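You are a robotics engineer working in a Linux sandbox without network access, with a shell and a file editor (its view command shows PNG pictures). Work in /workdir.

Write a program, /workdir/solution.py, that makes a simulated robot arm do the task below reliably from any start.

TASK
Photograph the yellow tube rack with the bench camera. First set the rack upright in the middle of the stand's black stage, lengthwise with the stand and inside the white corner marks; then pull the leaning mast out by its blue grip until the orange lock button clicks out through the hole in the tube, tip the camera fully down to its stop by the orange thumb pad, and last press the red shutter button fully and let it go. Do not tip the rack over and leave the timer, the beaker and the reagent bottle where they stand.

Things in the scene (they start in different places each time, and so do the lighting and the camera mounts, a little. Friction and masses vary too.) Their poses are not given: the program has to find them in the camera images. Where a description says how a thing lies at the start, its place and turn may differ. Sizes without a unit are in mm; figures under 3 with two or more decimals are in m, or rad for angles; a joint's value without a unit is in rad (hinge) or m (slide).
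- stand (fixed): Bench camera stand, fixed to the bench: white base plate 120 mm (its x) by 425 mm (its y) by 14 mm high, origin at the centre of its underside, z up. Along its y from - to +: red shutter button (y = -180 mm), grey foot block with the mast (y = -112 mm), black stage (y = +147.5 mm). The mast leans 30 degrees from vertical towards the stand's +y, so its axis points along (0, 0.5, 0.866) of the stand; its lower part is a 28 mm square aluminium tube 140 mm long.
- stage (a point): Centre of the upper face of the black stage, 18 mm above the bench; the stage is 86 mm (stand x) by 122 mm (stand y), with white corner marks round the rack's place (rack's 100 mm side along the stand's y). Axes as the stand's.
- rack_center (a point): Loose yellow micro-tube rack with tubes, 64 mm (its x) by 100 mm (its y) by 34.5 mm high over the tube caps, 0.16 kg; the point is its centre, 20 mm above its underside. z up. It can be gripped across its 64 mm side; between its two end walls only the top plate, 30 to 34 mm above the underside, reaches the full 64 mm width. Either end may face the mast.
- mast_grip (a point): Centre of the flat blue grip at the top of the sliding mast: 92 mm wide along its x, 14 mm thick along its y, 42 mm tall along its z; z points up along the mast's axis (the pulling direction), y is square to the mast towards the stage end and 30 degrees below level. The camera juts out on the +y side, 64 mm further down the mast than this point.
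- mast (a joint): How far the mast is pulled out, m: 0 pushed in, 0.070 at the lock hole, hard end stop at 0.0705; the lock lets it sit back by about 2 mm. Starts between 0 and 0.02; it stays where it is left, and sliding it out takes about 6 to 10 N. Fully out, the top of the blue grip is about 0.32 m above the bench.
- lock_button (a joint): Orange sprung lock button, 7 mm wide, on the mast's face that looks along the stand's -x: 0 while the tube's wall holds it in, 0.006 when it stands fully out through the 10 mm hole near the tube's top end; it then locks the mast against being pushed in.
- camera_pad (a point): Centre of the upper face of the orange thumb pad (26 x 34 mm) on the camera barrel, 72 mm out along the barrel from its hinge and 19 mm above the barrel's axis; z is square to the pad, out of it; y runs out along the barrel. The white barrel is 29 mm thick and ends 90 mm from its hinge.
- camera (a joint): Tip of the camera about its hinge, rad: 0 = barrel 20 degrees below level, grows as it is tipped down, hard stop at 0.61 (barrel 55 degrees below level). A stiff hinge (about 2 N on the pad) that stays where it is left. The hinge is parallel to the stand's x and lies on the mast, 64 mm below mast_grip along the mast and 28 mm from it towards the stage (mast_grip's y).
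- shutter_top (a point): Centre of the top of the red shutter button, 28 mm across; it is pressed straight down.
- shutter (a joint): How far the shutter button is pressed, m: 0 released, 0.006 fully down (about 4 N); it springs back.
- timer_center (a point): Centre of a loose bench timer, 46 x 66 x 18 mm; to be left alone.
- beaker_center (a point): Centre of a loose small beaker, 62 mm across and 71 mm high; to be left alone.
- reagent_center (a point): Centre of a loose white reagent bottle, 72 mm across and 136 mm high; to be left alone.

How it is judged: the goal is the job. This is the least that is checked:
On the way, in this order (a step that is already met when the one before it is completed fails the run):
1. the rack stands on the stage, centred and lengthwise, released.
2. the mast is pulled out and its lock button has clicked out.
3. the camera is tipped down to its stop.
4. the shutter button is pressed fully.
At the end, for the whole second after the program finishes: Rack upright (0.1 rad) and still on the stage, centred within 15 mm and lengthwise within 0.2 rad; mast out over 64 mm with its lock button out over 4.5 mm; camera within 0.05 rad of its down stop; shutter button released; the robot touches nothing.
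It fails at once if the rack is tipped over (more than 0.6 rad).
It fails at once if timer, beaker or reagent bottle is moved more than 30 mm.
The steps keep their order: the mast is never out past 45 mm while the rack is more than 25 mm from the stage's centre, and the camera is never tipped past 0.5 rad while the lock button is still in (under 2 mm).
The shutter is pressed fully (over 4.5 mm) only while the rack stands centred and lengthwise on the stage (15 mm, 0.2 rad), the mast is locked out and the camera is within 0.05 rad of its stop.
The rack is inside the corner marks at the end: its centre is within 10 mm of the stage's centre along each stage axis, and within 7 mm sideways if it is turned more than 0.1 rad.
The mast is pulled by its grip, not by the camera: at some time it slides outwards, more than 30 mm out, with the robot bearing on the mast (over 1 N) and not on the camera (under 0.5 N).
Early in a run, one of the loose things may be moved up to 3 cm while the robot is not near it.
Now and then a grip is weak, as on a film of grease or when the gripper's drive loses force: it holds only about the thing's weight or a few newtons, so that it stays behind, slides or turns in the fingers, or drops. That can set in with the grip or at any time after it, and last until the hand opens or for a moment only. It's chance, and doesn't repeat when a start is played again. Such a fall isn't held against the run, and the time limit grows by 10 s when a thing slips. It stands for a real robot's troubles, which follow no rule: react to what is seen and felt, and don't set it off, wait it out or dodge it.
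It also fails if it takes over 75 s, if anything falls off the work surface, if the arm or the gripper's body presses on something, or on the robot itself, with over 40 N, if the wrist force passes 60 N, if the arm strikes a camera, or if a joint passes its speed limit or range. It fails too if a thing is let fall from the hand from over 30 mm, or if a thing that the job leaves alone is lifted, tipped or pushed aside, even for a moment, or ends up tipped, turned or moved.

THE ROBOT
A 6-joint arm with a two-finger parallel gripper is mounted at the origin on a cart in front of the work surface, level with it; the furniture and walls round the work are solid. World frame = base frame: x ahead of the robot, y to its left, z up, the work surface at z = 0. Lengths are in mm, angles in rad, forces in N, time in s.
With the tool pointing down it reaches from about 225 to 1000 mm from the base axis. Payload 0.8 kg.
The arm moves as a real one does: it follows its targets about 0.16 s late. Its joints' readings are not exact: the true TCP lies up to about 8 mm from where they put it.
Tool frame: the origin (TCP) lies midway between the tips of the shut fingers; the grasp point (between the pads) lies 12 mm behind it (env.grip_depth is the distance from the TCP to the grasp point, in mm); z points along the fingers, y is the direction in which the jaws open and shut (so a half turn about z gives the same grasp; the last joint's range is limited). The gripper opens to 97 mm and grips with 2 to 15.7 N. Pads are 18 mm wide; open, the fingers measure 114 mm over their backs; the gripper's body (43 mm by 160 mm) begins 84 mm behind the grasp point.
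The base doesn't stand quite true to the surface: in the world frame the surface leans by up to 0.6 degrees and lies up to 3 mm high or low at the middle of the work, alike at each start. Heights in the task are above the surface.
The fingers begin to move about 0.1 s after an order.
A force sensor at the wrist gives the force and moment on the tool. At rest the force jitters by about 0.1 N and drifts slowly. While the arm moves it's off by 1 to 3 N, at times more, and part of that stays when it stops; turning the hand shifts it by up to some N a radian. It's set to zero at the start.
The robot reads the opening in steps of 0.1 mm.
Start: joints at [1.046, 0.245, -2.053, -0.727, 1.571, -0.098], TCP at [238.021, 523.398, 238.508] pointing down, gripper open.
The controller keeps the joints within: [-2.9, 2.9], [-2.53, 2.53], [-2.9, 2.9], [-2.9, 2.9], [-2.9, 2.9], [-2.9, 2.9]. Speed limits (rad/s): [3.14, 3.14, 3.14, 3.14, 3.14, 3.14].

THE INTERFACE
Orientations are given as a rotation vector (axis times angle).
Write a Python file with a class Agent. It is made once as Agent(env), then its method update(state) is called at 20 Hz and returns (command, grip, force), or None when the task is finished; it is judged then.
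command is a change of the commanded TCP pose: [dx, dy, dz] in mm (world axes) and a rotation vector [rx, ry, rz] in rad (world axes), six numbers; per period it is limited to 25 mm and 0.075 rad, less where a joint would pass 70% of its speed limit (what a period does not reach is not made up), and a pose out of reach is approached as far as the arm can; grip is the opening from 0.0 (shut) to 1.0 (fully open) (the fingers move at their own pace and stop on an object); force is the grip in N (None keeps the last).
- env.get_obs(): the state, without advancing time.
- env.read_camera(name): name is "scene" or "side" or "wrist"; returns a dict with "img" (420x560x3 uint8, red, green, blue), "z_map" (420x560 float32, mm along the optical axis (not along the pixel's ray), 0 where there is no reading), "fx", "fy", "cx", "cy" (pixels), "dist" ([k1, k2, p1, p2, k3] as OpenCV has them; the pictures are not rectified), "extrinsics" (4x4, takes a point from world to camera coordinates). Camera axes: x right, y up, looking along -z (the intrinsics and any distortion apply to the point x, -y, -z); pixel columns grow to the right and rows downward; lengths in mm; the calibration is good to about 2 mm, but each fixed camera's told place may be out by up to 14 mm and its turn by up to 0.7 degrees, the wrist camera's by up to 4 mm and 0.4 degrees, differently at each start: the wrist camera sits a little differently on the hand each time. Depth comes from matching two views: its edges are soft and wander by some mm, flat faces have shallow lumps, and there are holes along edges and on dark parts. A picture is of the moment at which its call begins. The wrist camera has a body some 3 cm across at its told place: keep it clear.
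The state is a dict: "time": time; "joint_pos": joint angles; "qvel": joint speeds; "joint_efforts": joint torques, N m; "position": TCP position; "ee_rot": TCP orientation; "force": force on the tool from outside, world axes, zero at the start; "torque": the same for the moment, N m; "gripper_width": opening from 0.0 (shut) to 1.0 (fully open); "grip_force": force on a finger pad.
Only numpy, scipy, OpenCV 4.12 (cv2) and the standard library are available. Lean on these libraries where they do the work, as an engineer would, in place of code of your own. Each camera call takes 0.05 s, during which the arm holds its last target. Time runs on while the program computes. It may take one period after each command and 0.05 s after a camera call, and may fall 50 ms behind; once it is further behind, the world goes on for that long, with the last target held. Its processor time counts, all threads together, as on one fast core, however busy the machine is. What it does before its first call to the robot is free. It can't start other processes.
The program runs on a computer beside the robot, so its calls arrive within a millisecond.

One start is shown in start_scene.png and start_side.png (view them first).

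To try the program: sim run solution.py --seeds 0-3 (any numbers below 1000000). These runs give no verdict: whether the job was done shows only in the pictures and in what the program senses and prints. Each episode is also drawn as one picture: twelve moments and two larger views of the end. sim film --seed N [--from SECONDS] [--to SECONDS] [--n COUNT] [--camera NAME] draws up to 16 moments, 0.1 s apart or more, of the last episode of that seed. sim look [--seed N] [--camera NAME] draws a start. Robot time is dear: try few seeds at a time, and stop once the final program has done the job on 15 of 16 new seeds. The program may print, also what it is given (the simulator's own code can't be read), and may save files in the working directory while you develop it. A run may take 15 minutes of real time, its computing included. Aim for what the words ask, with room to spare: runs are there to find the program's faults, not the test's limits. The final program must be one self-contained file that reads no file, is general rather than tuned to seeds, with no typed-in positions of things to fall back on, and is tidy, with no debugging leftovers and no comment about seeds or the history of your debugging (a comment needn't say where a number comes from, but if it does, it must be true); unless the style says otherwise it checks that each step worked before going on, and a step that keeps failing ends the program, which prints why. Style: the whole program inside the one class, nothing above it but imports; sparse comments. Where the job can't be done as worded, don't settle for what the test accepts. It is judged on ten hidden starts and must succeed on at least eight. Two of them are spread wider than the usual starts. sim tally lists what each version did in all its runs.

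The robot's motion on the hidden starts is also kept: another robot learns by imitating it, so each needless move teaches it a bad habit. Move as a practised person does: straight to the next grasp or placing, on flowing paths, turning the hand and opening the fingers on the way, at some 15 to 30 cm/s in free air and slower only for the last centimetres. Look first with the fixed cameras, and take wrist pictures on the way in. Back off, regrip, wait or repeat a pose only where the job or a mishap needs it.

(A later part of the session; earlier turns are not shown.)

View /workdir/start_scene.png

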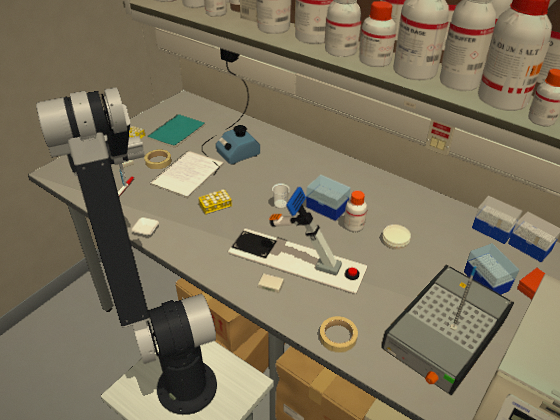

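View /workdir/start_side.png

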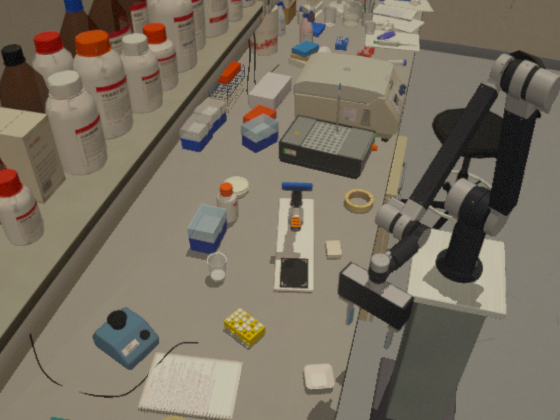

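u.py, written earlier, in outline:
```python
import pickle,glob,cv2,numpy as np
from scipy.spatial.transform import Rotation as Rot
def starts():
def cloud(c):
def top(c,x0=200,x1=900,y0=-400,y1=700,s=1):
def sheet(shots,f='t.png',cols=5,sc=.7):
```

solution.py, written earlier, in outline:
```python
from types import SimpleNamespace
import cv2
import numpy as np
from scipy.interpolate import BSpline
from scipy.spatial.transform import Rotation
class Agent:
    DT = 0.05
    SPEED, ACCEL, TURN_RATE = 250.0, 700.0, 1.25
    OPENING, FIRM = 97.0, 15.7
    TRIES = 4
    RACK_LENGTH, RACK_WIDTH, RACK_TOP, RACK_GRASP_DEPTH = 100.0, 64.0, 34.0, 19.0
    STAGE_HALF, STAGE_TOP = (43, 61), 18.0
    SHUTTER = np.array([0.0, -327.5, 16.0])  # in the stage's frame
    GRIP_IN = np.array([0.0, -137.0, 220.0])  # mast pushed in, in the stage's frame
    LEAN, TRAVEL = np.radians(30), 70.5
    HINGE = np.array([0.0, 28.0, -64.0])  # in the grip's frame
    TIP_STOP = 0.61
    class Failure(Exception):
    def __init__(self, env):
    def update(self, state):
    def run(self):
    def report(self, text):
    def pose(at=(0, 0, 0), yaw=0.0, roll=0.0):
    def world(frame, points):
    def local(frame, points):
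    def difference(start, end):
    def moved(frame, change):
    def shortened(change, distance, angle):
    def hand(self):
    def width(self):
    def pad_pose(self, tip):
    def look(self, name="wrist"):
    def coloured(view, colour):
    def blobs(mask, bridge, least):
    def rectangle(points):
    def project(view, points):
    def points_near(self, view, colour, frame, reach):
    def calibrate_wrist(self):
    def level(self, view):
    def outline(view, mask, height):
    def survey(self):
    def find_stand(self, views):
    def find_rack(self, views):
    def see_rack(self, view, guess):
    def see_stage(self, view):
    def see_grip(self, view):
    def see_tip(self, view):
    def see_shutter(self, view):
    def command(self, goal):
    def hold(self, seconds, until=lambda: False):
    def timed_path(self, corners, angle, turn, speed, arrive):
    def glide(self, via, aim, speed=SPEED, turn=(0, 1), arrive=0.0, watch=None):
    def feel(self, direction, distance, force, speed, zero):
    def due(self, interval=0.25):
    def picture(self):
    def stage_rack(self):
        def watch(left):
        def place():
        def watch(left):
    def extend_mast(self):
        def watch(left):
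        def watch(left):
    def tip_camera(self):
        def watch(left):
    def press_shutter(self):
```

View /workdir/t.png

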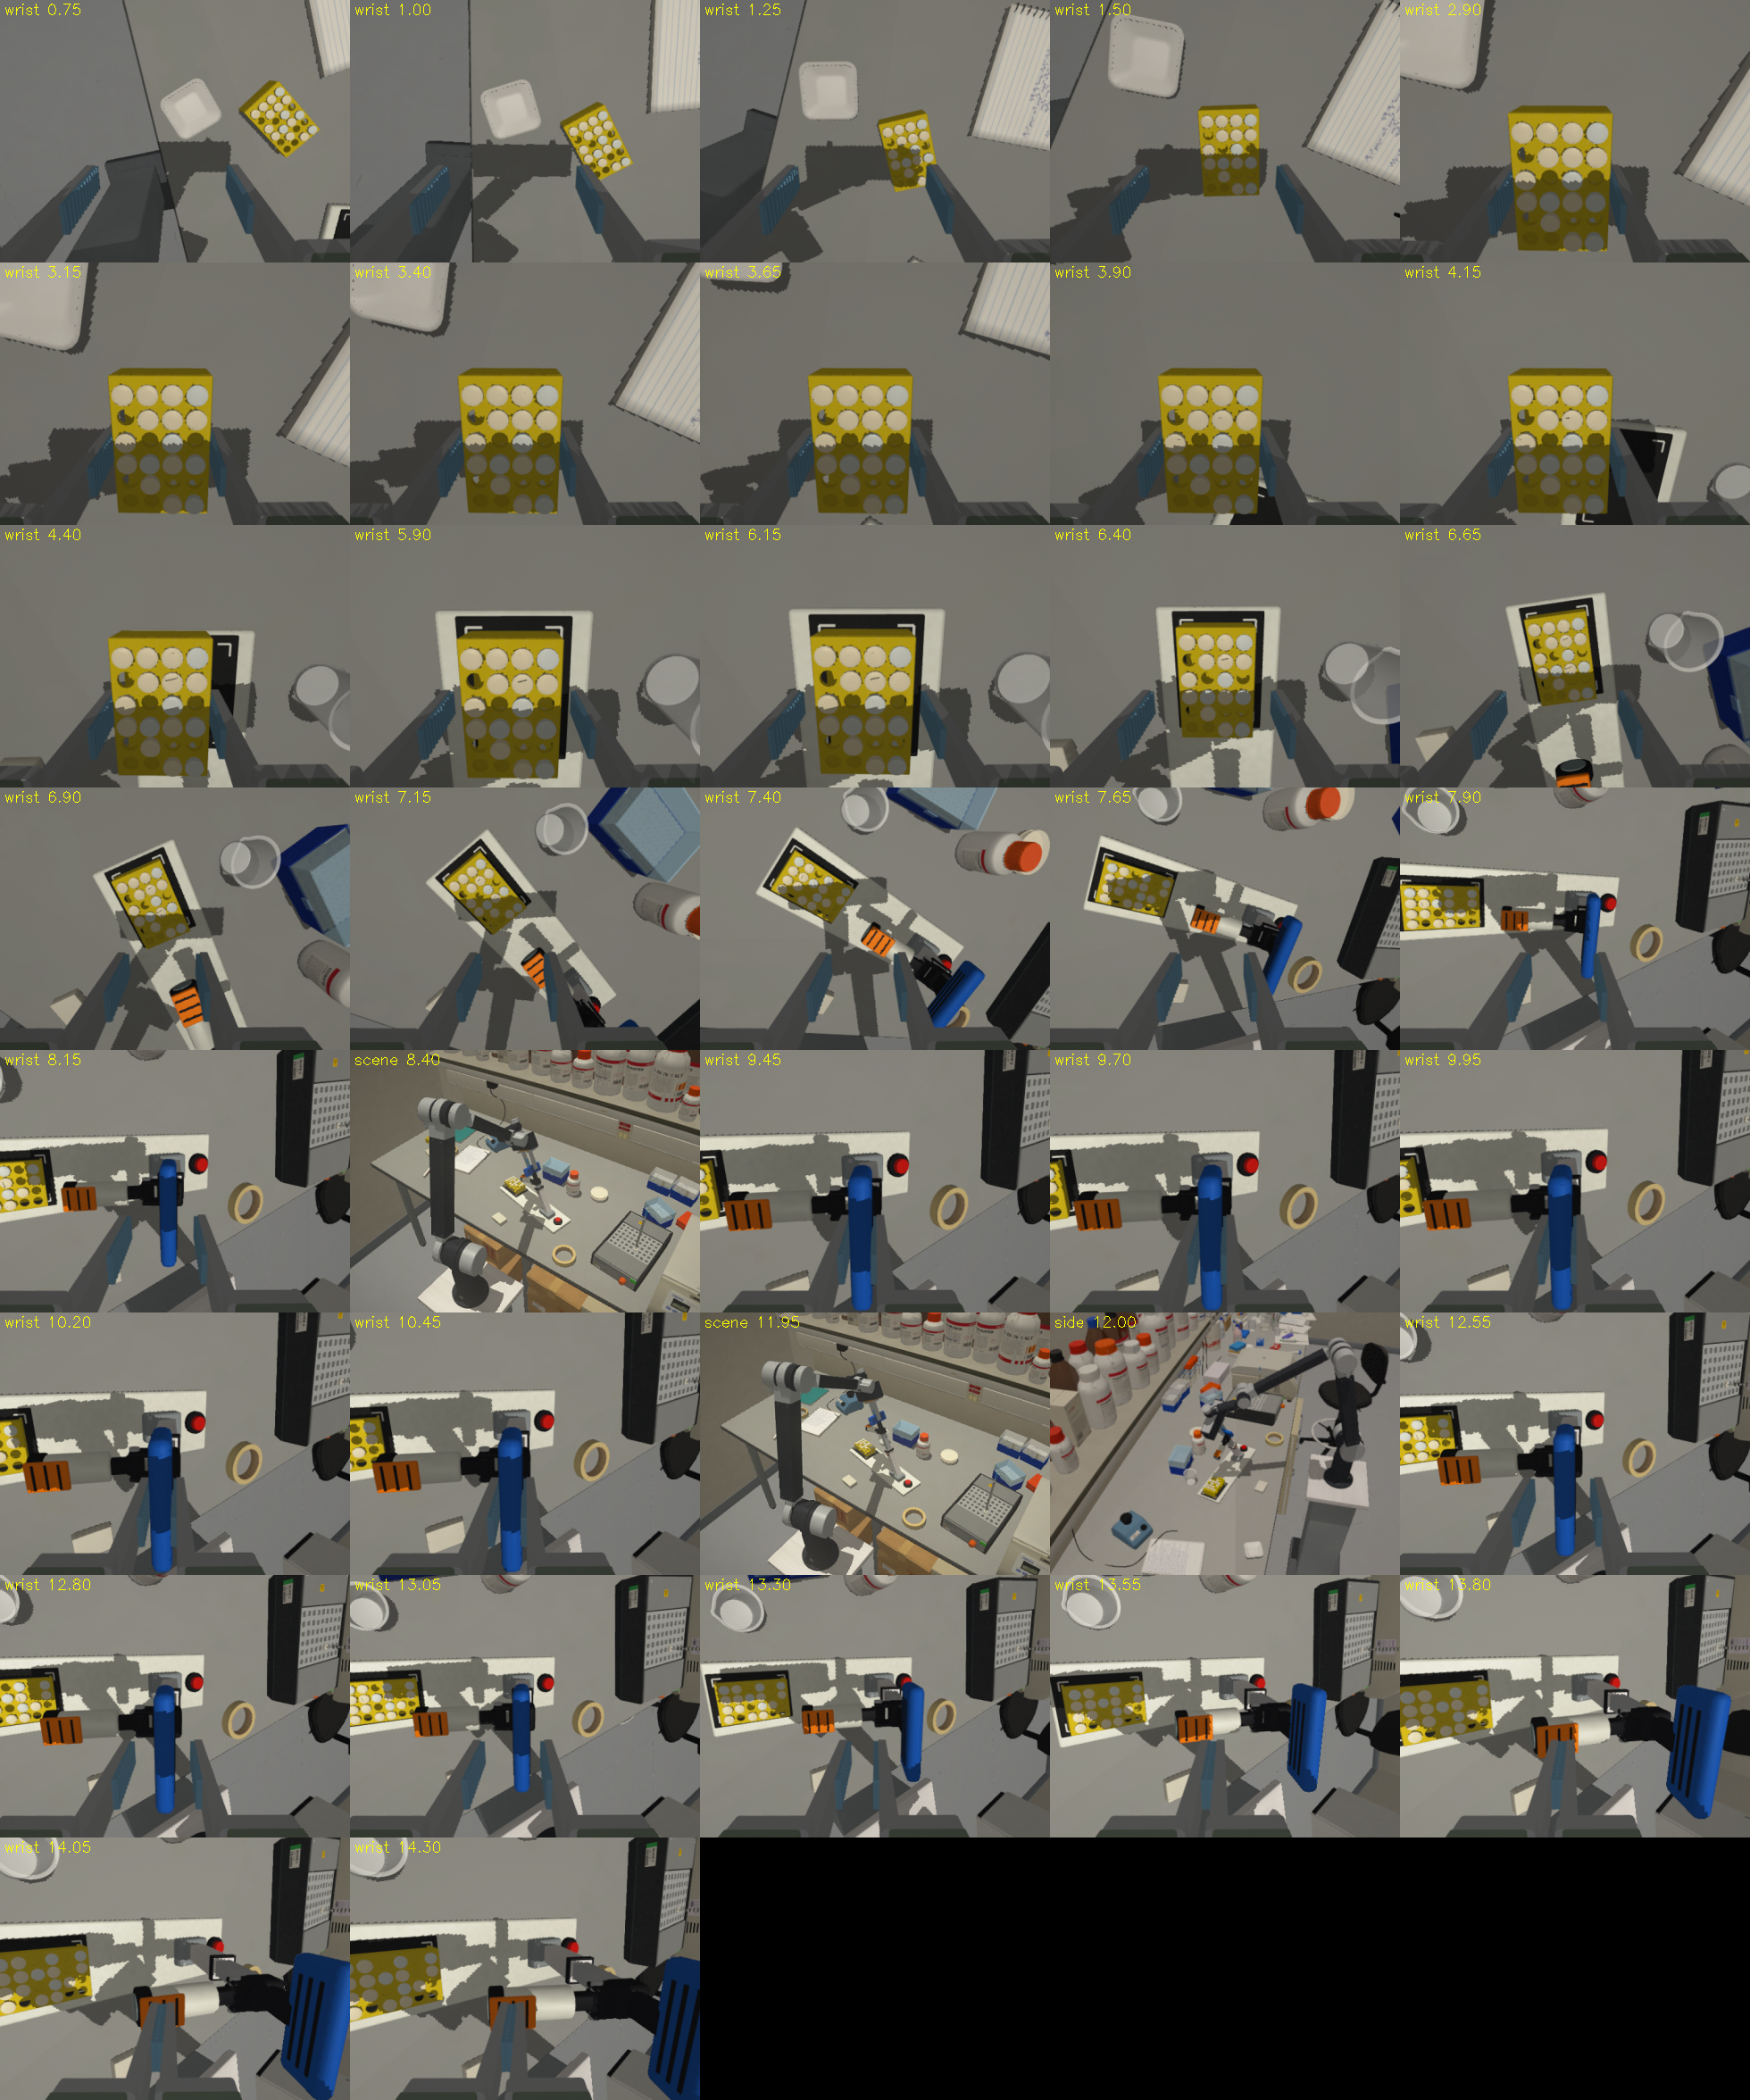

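```bash
cd /workdir; cat > kin.py <<'E'
from u import *
from scipy.optimize import least_squares
from scipy.linalg import expm
def fk(p,q):
    R=np.tile(np.eye(3),(len(q),1,1));t=np.zeros((len(q),3))
    for j in range(6):
        w=p[6*j:6*j+3];w=w/np.linalg.norm(w);c=p[6*j+3:6*j+6]
        r=Rot.from_rotvec(q[:,j:j+1]*w).as_matrix()
        t=t+np.einsum('nij,nj->ni',R,c-r@c);R=R@r
    return t+R@p[36:39],R@Rot.from_rotvec(p[39:42]).as_matrix()
def ik(p,T,q):
    def f(q):
        t,R=fk(p,q[None]);return np.r_[t[0]-T[:3,3],300*Rot.from_matrix(R[0]@T[:3,:3].T).as_rotvec()]
    return least_squares(f,q,method='lm').x
if __name__=='__main__':
    log=pickle.load(open('data/r0.pkl','rb'))['log']
    q=np.array([l['st']['joint_pos'] for l in log]);P=np.array([l['st']['position'] for l in log]);R=Rot.from_rotvec([l['st']['ee_rot'] for l in log])
    def f(p):
        t,r=fk(p,q[::3]);return np.r_[(t-P[::3]).ravel(),300*(Rot.from_matrix(r)*R[::3].inv()).as_rotvec().ravel(),[np.linalg.norm(p[6*j:6*j+3])-1 for j in range(6)],[1e-3*p[6*j:6*j+3]@p[6*j+3:6*j+6] for j in range(6)]]
    rng=np.random.default_rng(0)
    for k in range(30):
        p=np.r_[np.c_[rng.normal(size=(6,3)),rng.normal(size=(6,3))*100].ravel(),0,0,800,rng.normal(size=3)];p[:6]=[0,0,1,0,0,0]
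        s=least_squares(f,p,max_nfev=60,x_scale='jac')
        if s.cost<20:break
    p=s.x;print(s.cost,p[:36].reshape(6,6),p[36:]);np.save('kin.npy',p)
    for l in log:
        s=l['st']
        if 7.9<s['time']<12.8 and round(s['time']*20)%2==0: print('%.2f'%s['time'],s['joint_pos'],1e3*(ik(p,l['target'],s['joint_pos'])-s['joint_pos']),s['joint_efforts'])
    print(abs(np.array([l['st']['qvel'] for l in log])).max(0))
E
python3 kin.py; python3 - <<'E'
from u import *
r=pickle.load(open('data/r0.pkl','rb'))
sc=[c for n,s,c in r['shots'] if n=='scene']
cv2.imwrite('t.png',np.hstack([cv2.resize(c['img'][160:280,265:335,::-1],None,fx=8,fy=8,interpolation=cv2.INTER_NEAREST) for c in sc]))
E
```

View /workdir/t.png

```text
6.820318567268393e-24 [[   0.      0.      1.      0.     -0.     -0.  ]
 [   0.      1.     -0.     -0.      0.    245.5 ]
 [   0.     -1.      0.     -0.      0.    736.05]
 [  -0.      1.     -0.     -0.      0.   1144.98]
 [   0.      0.      1.     -0.     56.48   -0.  ]
 [   0.     -1.      0.      0.      0.   1292.53]] [  -0.   -154.63 1292.53    1.21   -1.21    1.21]
8.00 [ 0.28  0.28 -1.8  -0.25  1.12  0.55] [ -48.58   20.93 -111.93 -135.82  -14.7   -16.16] [ -3.8  -19.82   4.75  -2.62  -0.56   0.23]
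8.10 [ 0.26  0.28 -1.85 -0.31  1.12  0.55] [ -42.27   34.12 -101.5  -134.7   -10.7   -34.01] [-5.77  2.14  2.6  -2.16 -0.54 -0.25]
8.30 [ 0.22  0.3  -1.93 -0.42  1.11  0.52] [-14.4   19.08 -33.87 -47.4   -3.21 -15.11] [-4.13 -7.06  5.82 -2.25 -0.58 -0.23]
8.40 [ 0.21  0.31 -1.94 -0.45  1.1   0.51] [ -6.63  12.43 -18.34 -21.21  -0.99  -7.29] [-3.95 -5.71  4.84 -2.1  -0.57 -0.23]
8.50 [ 0.21  0.31 -1.95 -0.46  1.1   0.51] [-2.79  7.49 -9.25 -8.14  0.11 -2.89] [-4.21 -6.02  4.76 -2.14 -0.58 -0.23]
8.60 [ 0.21  0.32 -1.96 -0.47  1.1   0.51] [-1.62  4.45 -4.91 -3.07  0.57 -1.16] [-4.54 -5.82  4.49 -2.15 -0.58 -0.23]
8.70 [ 0.21  0.32 -1.96 -0.47  1.1   0.51] [-1.39  2.82 -3.   -1.19  0.76 -0.55] [-4.68 -5.52  4.31 -2.15 -0.58 -0.22]
8.80 [ 0.21  0.32 -1.96 -0.47  1.1   0.51] [-1.34  1.97 -1.97 -0.96  2.85 -0.41] [-4.78 -5.35  4.24 -2.19 -0.04 -0.23]
8.90 [ 0.21  0.32 -1.96 -0.47  1.1   0.51] [-0.97  1.98 -1.46 -0.35  2.67 -0.51] [-4.38 -3.52  4.01 -2.21 -0.09 -0.25]
9.00 [ 0.21  0.32 -1.96 -0.47  1.1   0.51] [-0.96  1.98 -1.46 -0.35  2.66 -0.5 ] [-4.37 -2.61  3.72 -2.29  0.05 -0.26]
9.10 [ 0.21  0.32 -1.96 -0.47  1.1   0.51] [-0.96  1.98 -1.46 -0.34  2.66 -0.51] [-4.36 -1.69  3.44 -2.35  0.18 -0.28]
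9.20 [ 0.21  0.32 -1.96 -0.47  1.1   0.51] [-0.9   1.65 -1.04  0.35  3.02 -0.5 ] [-4.34 -3.05  3.87 -2.1   0.28 -0.29]
9.30 [ 0.21  0.32 -1.96 -0.47  1.1   0.51] [-0.94  1.57 -1.05  0.42  3.15 -0.5 ] [-4.33 -1.75  3.53 -2.11  0.33 -0.3 ]
9.40 [ 0.21  0.32 -1.96 -0.47  1.1   0.51] [-0.94  1.58 -1.06  0.42  3.15 -0.5 ] [-4.33 -1.75  3.53 -2.11  0.34 -0.3 ]
9.60 [ 0.21  0.32 -1.96 -0.47  1.1   0.51] [ 7.48 -7.99 18.11 33.25  5.21  8.63] [-1.14 -7.15  6.67 -0.38  0.38 -0.17]
9.70 [ 0.21  0.32 -1.96 -0.46  1.1   0.51] [ 15.31 -16.52  33.55  56.33   6.42  15.06] [  5.37 -18.75   9.96   1.44   0.46   0.06]
9.80 [ 0.21  0.32 -1.95 -0.45  1.1   0.51] [ 17.33 -19.05  31.63  49.84   4.54  13.1 ] [  7.44 -27.18  10.16   1.13   0.25   0.02]
9.90 [ 0.21  0.32 -1.94 -0.43  1.1   0.52] [ 19.56 -22.73  34.12  49.92   6.2   13.32] [  8.71 -31.99  11.05   0.88   0.51   0.03]
10.10 [ 0.22  0.31 -1.92 -0.39  1.1   0.53] [ 20.41 -22.19  36.85  50.05   6.55  13.47] [  8.59 -30.38  12.24   0.77   0.55   0.02]
10.20 [ 0.22  0.31 -1.9  -0.37  1.11  0.53] [ 22.68 -23.28  43.35  57.31   7.37  15.76] [  8.37 -29.34  12.19   0.39   0.58   0.04]
10.30 [ 0.23  0.3  -1.89 -0.35  1.11  0.54] [ 20.3  -20.51  37.88  47.65   6.8   13.28] [  8.25 -28.26  12.49   0.21   0.57   0.04]
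10.40 [ 0.23  0.3  -1.88 -0.33  1.11  0.55] [ 20.57 -20.21  39.18  47.38   7.33  13.02] [  8.83 -29.54  13.09   0.22   0.66   0.01]
10.60 [ 0.24  0.29 -1.85 -0.29  1.11  0.56] [ 15.75 -15.65  27.02  27.15   6.29   7.8 ] [  8.88 -28.52  13.86  -0.09   0.7    0.03]
10.70 [ 0.25  0.29 -1.85 -0.27  1.11  0.56] [ 13.37 -13.77  20.62  17.39   5.68   5.31] [  8.48 -27.38  13.55  -0.39   0.69   0.02]
10.80 [ 0.25  0.29 -1.84 -0.27  1.11  0.56] [ 12.51 -13.04  18.44  13.94   5.58   4.34] [  8.71 -27.77  13.86  -0.35   0.71   0.02]
10.90 [ 0.25  0.28 -1.84 -0.26  1.11  0.56] [ 12.33 -12.92  17.87  12.71   5.61   4.1 ] [  8.86 -28.05  14.01  -0.36   0.73   0.03]
11.00 [ 0.25  0.28 -1.83 -0.26  1.11  0.56] [ 12.32 -12.9   17.77  12.23   5.64   3.95] [  8.92 -28.06  14.13  -0.39   0.74   0.03]
11.10 [ 0.25  0.28 -1.83 -0.25  1.11  0.56] [ 12.35 -12.86  17.83  12.     5.66   3.89] [  8.95 -28.    14.22  -0.42   0.75   0.02]
11.20 [ 0.25  0.28 -1.83 -0.25  1.11  0.57] [ 12.37 -12.8   17.92  11.85   5.7    3.86] [  8.97 -27.94  14.3   -0.45   0.74   0.02]
11.30 [ 0.25  0.28 -1.82 -0.24  1.11  0.57] [ 12.39 -12.75  18.03  11.72   5.73   3.83] [  8.99 -27.88  14.37  -0.49   0.75   0.02]
11.40 [ 0.25  0.28 -1.82 -0.24  1.11  0.57] [ 12.36 -12.62  18.05  11.55   5.73   3.82] [  8.92 -27.56  14.38  -0.55   0.75   0.01]
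11.50 [ 0.26  0.28 -1.82 -0.24  1.11  0.57] [ 12.26 -12.42  18.    11.27   5.73   3.96] [  8.57 -26.82  14.2   -0.65   0.77   0.03]
11.60 [ 0.26  0.28 -1.82 -0.23  1.11  0.57] [ 12.26 -12.28  18.14  11.06   5.75   3.94] [  9.4  -27.48  15.02  -0.67   0.75   0.03]
11.70 [ 0.26  0.28 -1.81 -0.23  1.11  0.57] [ 12.31 -12.49  17.18   8.83   5.48   2.93] [ 11.01 -28.79  16.48  -0.03   0.75   0.04]
11.80 [ 0.26  0.28 -1.81 -0.23  1.11  0.57] [ 12.36 -12.63  16.49   7.31   5.23   2.22] [ 11.22 -29.1   17.11   0.33   0.75   0.04]
11.90 [ 0.26  0.28 -1.81 -0.23  1.11  0.57] [ 12.38 -12.68  16.22   6.65   5.09   2.09] [ 11.22 -29.15  17.29   0.44   0.74   0.07]
12.10 [ 0.26  0.28 -1.81 -0.23  1.11  0.57] [ 12.38 -12.7   16.15   6.45   5.08   2.09] [ 11.2  -29.17  17.36   0.53   0.74   0.07]
12.20 [ 0.26  0.28 -1.81 -0.22  1.12  0.57] [ 10.51 -11.62  13.35   3.32   0.89   2.31] [  4.43 -25.24  12.43  -0.6    0.05   0.08]
12.30 [ 0.26  0.28 -1.81 -0.22  1.12  0.57] [ 6.49 -9.26  7.48  2.84  0.76  2.32] [  4.63 -26.69  12.41  -0.39   0.04   0.2 ]
12.40 [ 0.27  0.27 -1.8  -0.22  1.12  0.57] [ 3.15 -5.6   3.9   1.67  0.76  1.64] [  4.45 -25.33  12.45  -0.42   0.01   0.23]
12.50 [ 0.27  0.27 -1.8  -0.22  1.12  0.57] [ 0.9  -2.65  1.81  1.08  0.76  1.  ] [  4.42 -24.97  12.5   -0.43  -0.01   0.23]
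12.70 [ 0.27  0.27 -1.8  -0.22  1.12  0.57] [ 5.82 -3.7  21.24 27.7   2.66  7.37] [  4.95 -25.99  13.36  -0.38  -0.03   0.24]
[0.85 0.7  0.78 0.93 0.63 1.59]
```

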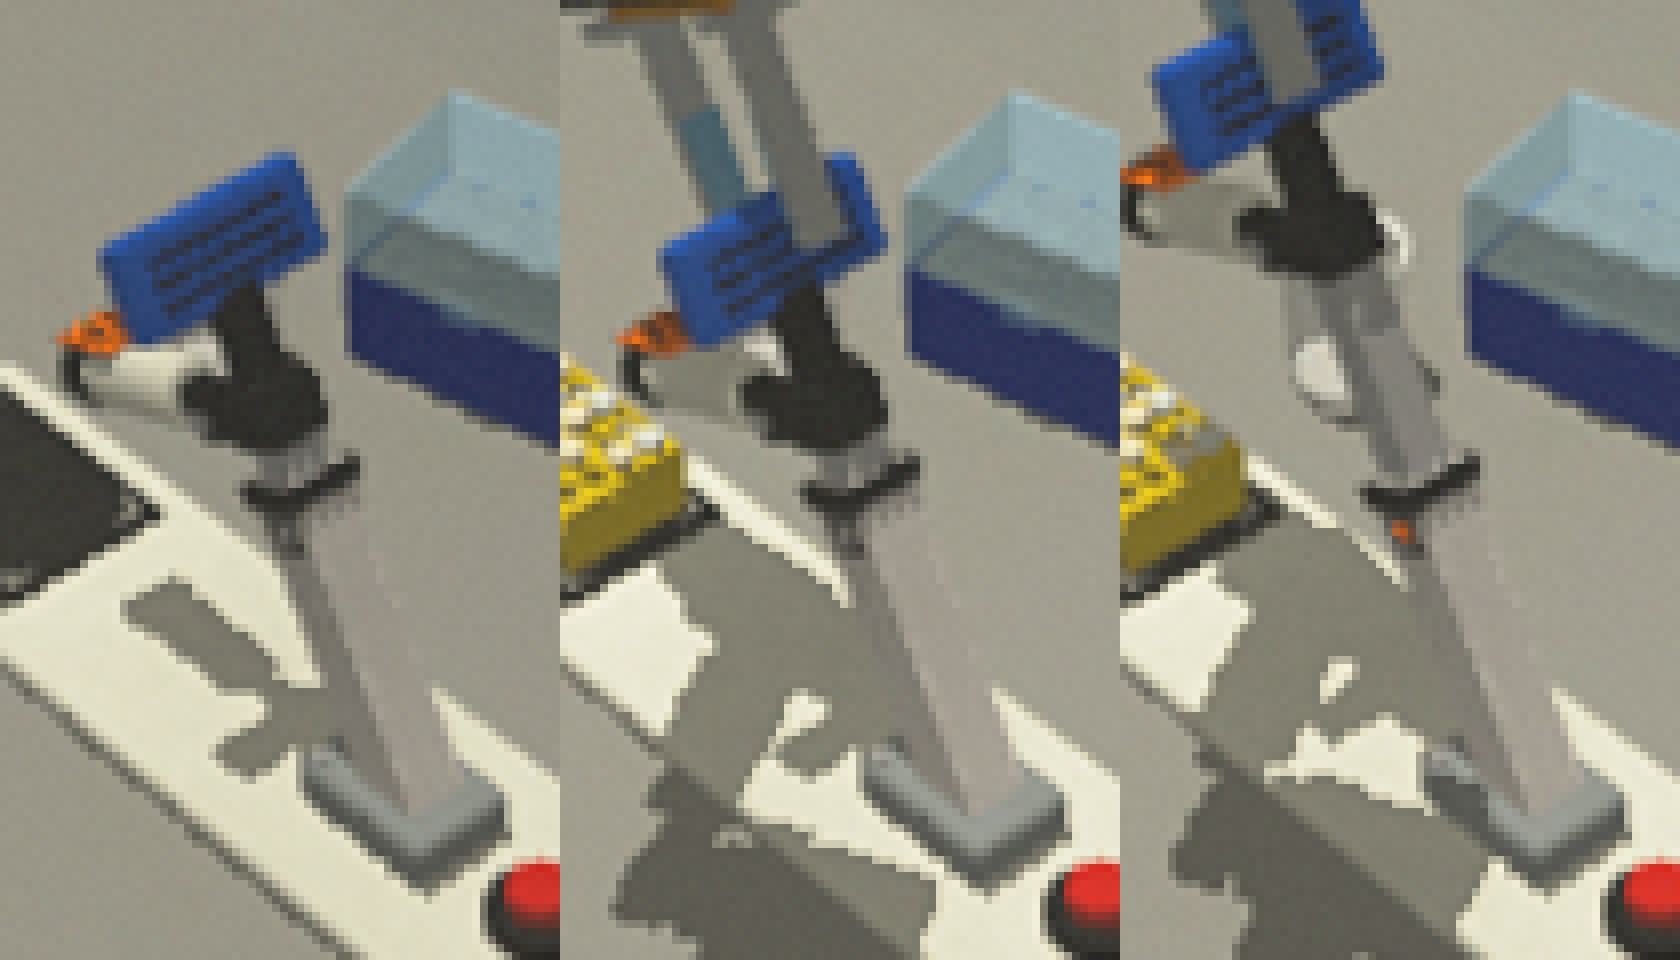

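```bash
cd /workdir; python3 - <<'E'
from u import *
import solution
r=pickle.load(open('data/r0.pkl','rb'))
class Env:
    def get_obs(s): return s.st
    def read_camera(s,n): return s.c
e=Env();a=solution.Agent(e)
sc=[(s,c) for n,s,c in r['shots'] if n=='scene']
V=[]
for e.st,e.c in sc: V.append(a.level(a.look('scene')))
a.find_stand(V[:1]);v=V[0]
red=lambda v:(v.rgb[...,0]*1.-v.rgb[...,1])/(v.rgb[...,0]+1.+v.rgb[...,1])
d=(red(V[2])-red(V[0]))[222:231,296:306];print(d)
w=np.maximum(d-.08,0);yy,xx=np.mgrid[222:231,296:306];ray=(V[0].rays[222:231,296:306]*w[...,None]).sum((0,1))/w.sum()
o=a.local(a.stage,v.eye);dr=ray@a.stage[:3,:3];t=(-17-o[0])/dr[0];p=v.eye+t*ray
print(a.local(a.stage,p),'height',p@v.up-(v.eye@v.up-v.eye_height))
# obstacles
ims=[]
for d in starts():
    class E2:
        def get_obs(s): return d['st']
        def read_camera(s,n): return d[n]
    a=solution.Agent(E2());a.state=d['st'];a.target=a.hand();a.survey()
    im=np.full((450,450,3),255,np.uint8)
    for n,col in(('scene',(255,0,0)),('side',(0,0,255))):
        v=a.level(a.look(n));m=cv2.erode((v.usable&(v.height>40)&(v.height<160)).astype(np.uint8),None)>0
        p=a.local(a.stage,v.points[m]);u=(225-p[:,1]/2).astype(int);w=(225-p[:,0]/2).astype(int);k=(u>0)&(u<450)&(w>0)&(w<450);im[w[k],u[k]]=col
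    q=a.local(a.stage,a.rack[:3,3]);cv2.line(im,(225,225),(int(225-q[1]/2),int(225-q[0]/2)),(0,160,0));cv2.rectangle(im,(192,195),(405,255),(0,0,0))
    ims.append(im)
cv2.imwrite('t.png',np.vstack([np.hstack(ims[i:i+4]) for i in(0,4,8)]))
E
```

View /workdir/t.png

```text
[[ 0.01  0.01 -0.01 -0.01 -0.01  0.02 -0.01 -0.    0.01  0.  ]
 [ 0.01  0.01 -0.   -0.01 -0.    0.02 -0.    0.02  0.   -0.  ]
 [-0.   -0.   -0.01 -0.02 -0.01 -0.    0.01 -0.   -0.   -0.  ]
 [ 0.    0.   -0.    0.22  0.25  0.07 -0.01 -0.   -0.    0.01]
 [-0.   -0.   -0.01  0.27  0.33  0.17 -0.01 -0.    0.    0.  ]
 [ 0.01 -0.01 -0.01  0.04  0.22  0.16  0.01  0.    0.   -0.  ]
 [-0.01 -0.   -0.   -0.02 -0.01 -0.01 -0.02  0.01  0.   -0.  ]
 [ 0.    0.   -0.01 -0.   -0.01  0.01  0.01 -0.01 -0.    0.  ]
 [-0.    0.   -0.    0.   -0.01  0.   -0.    0.01  0.    0.  ]]
[ -17.   -203.87  127.16] height 140.7194942082569
```

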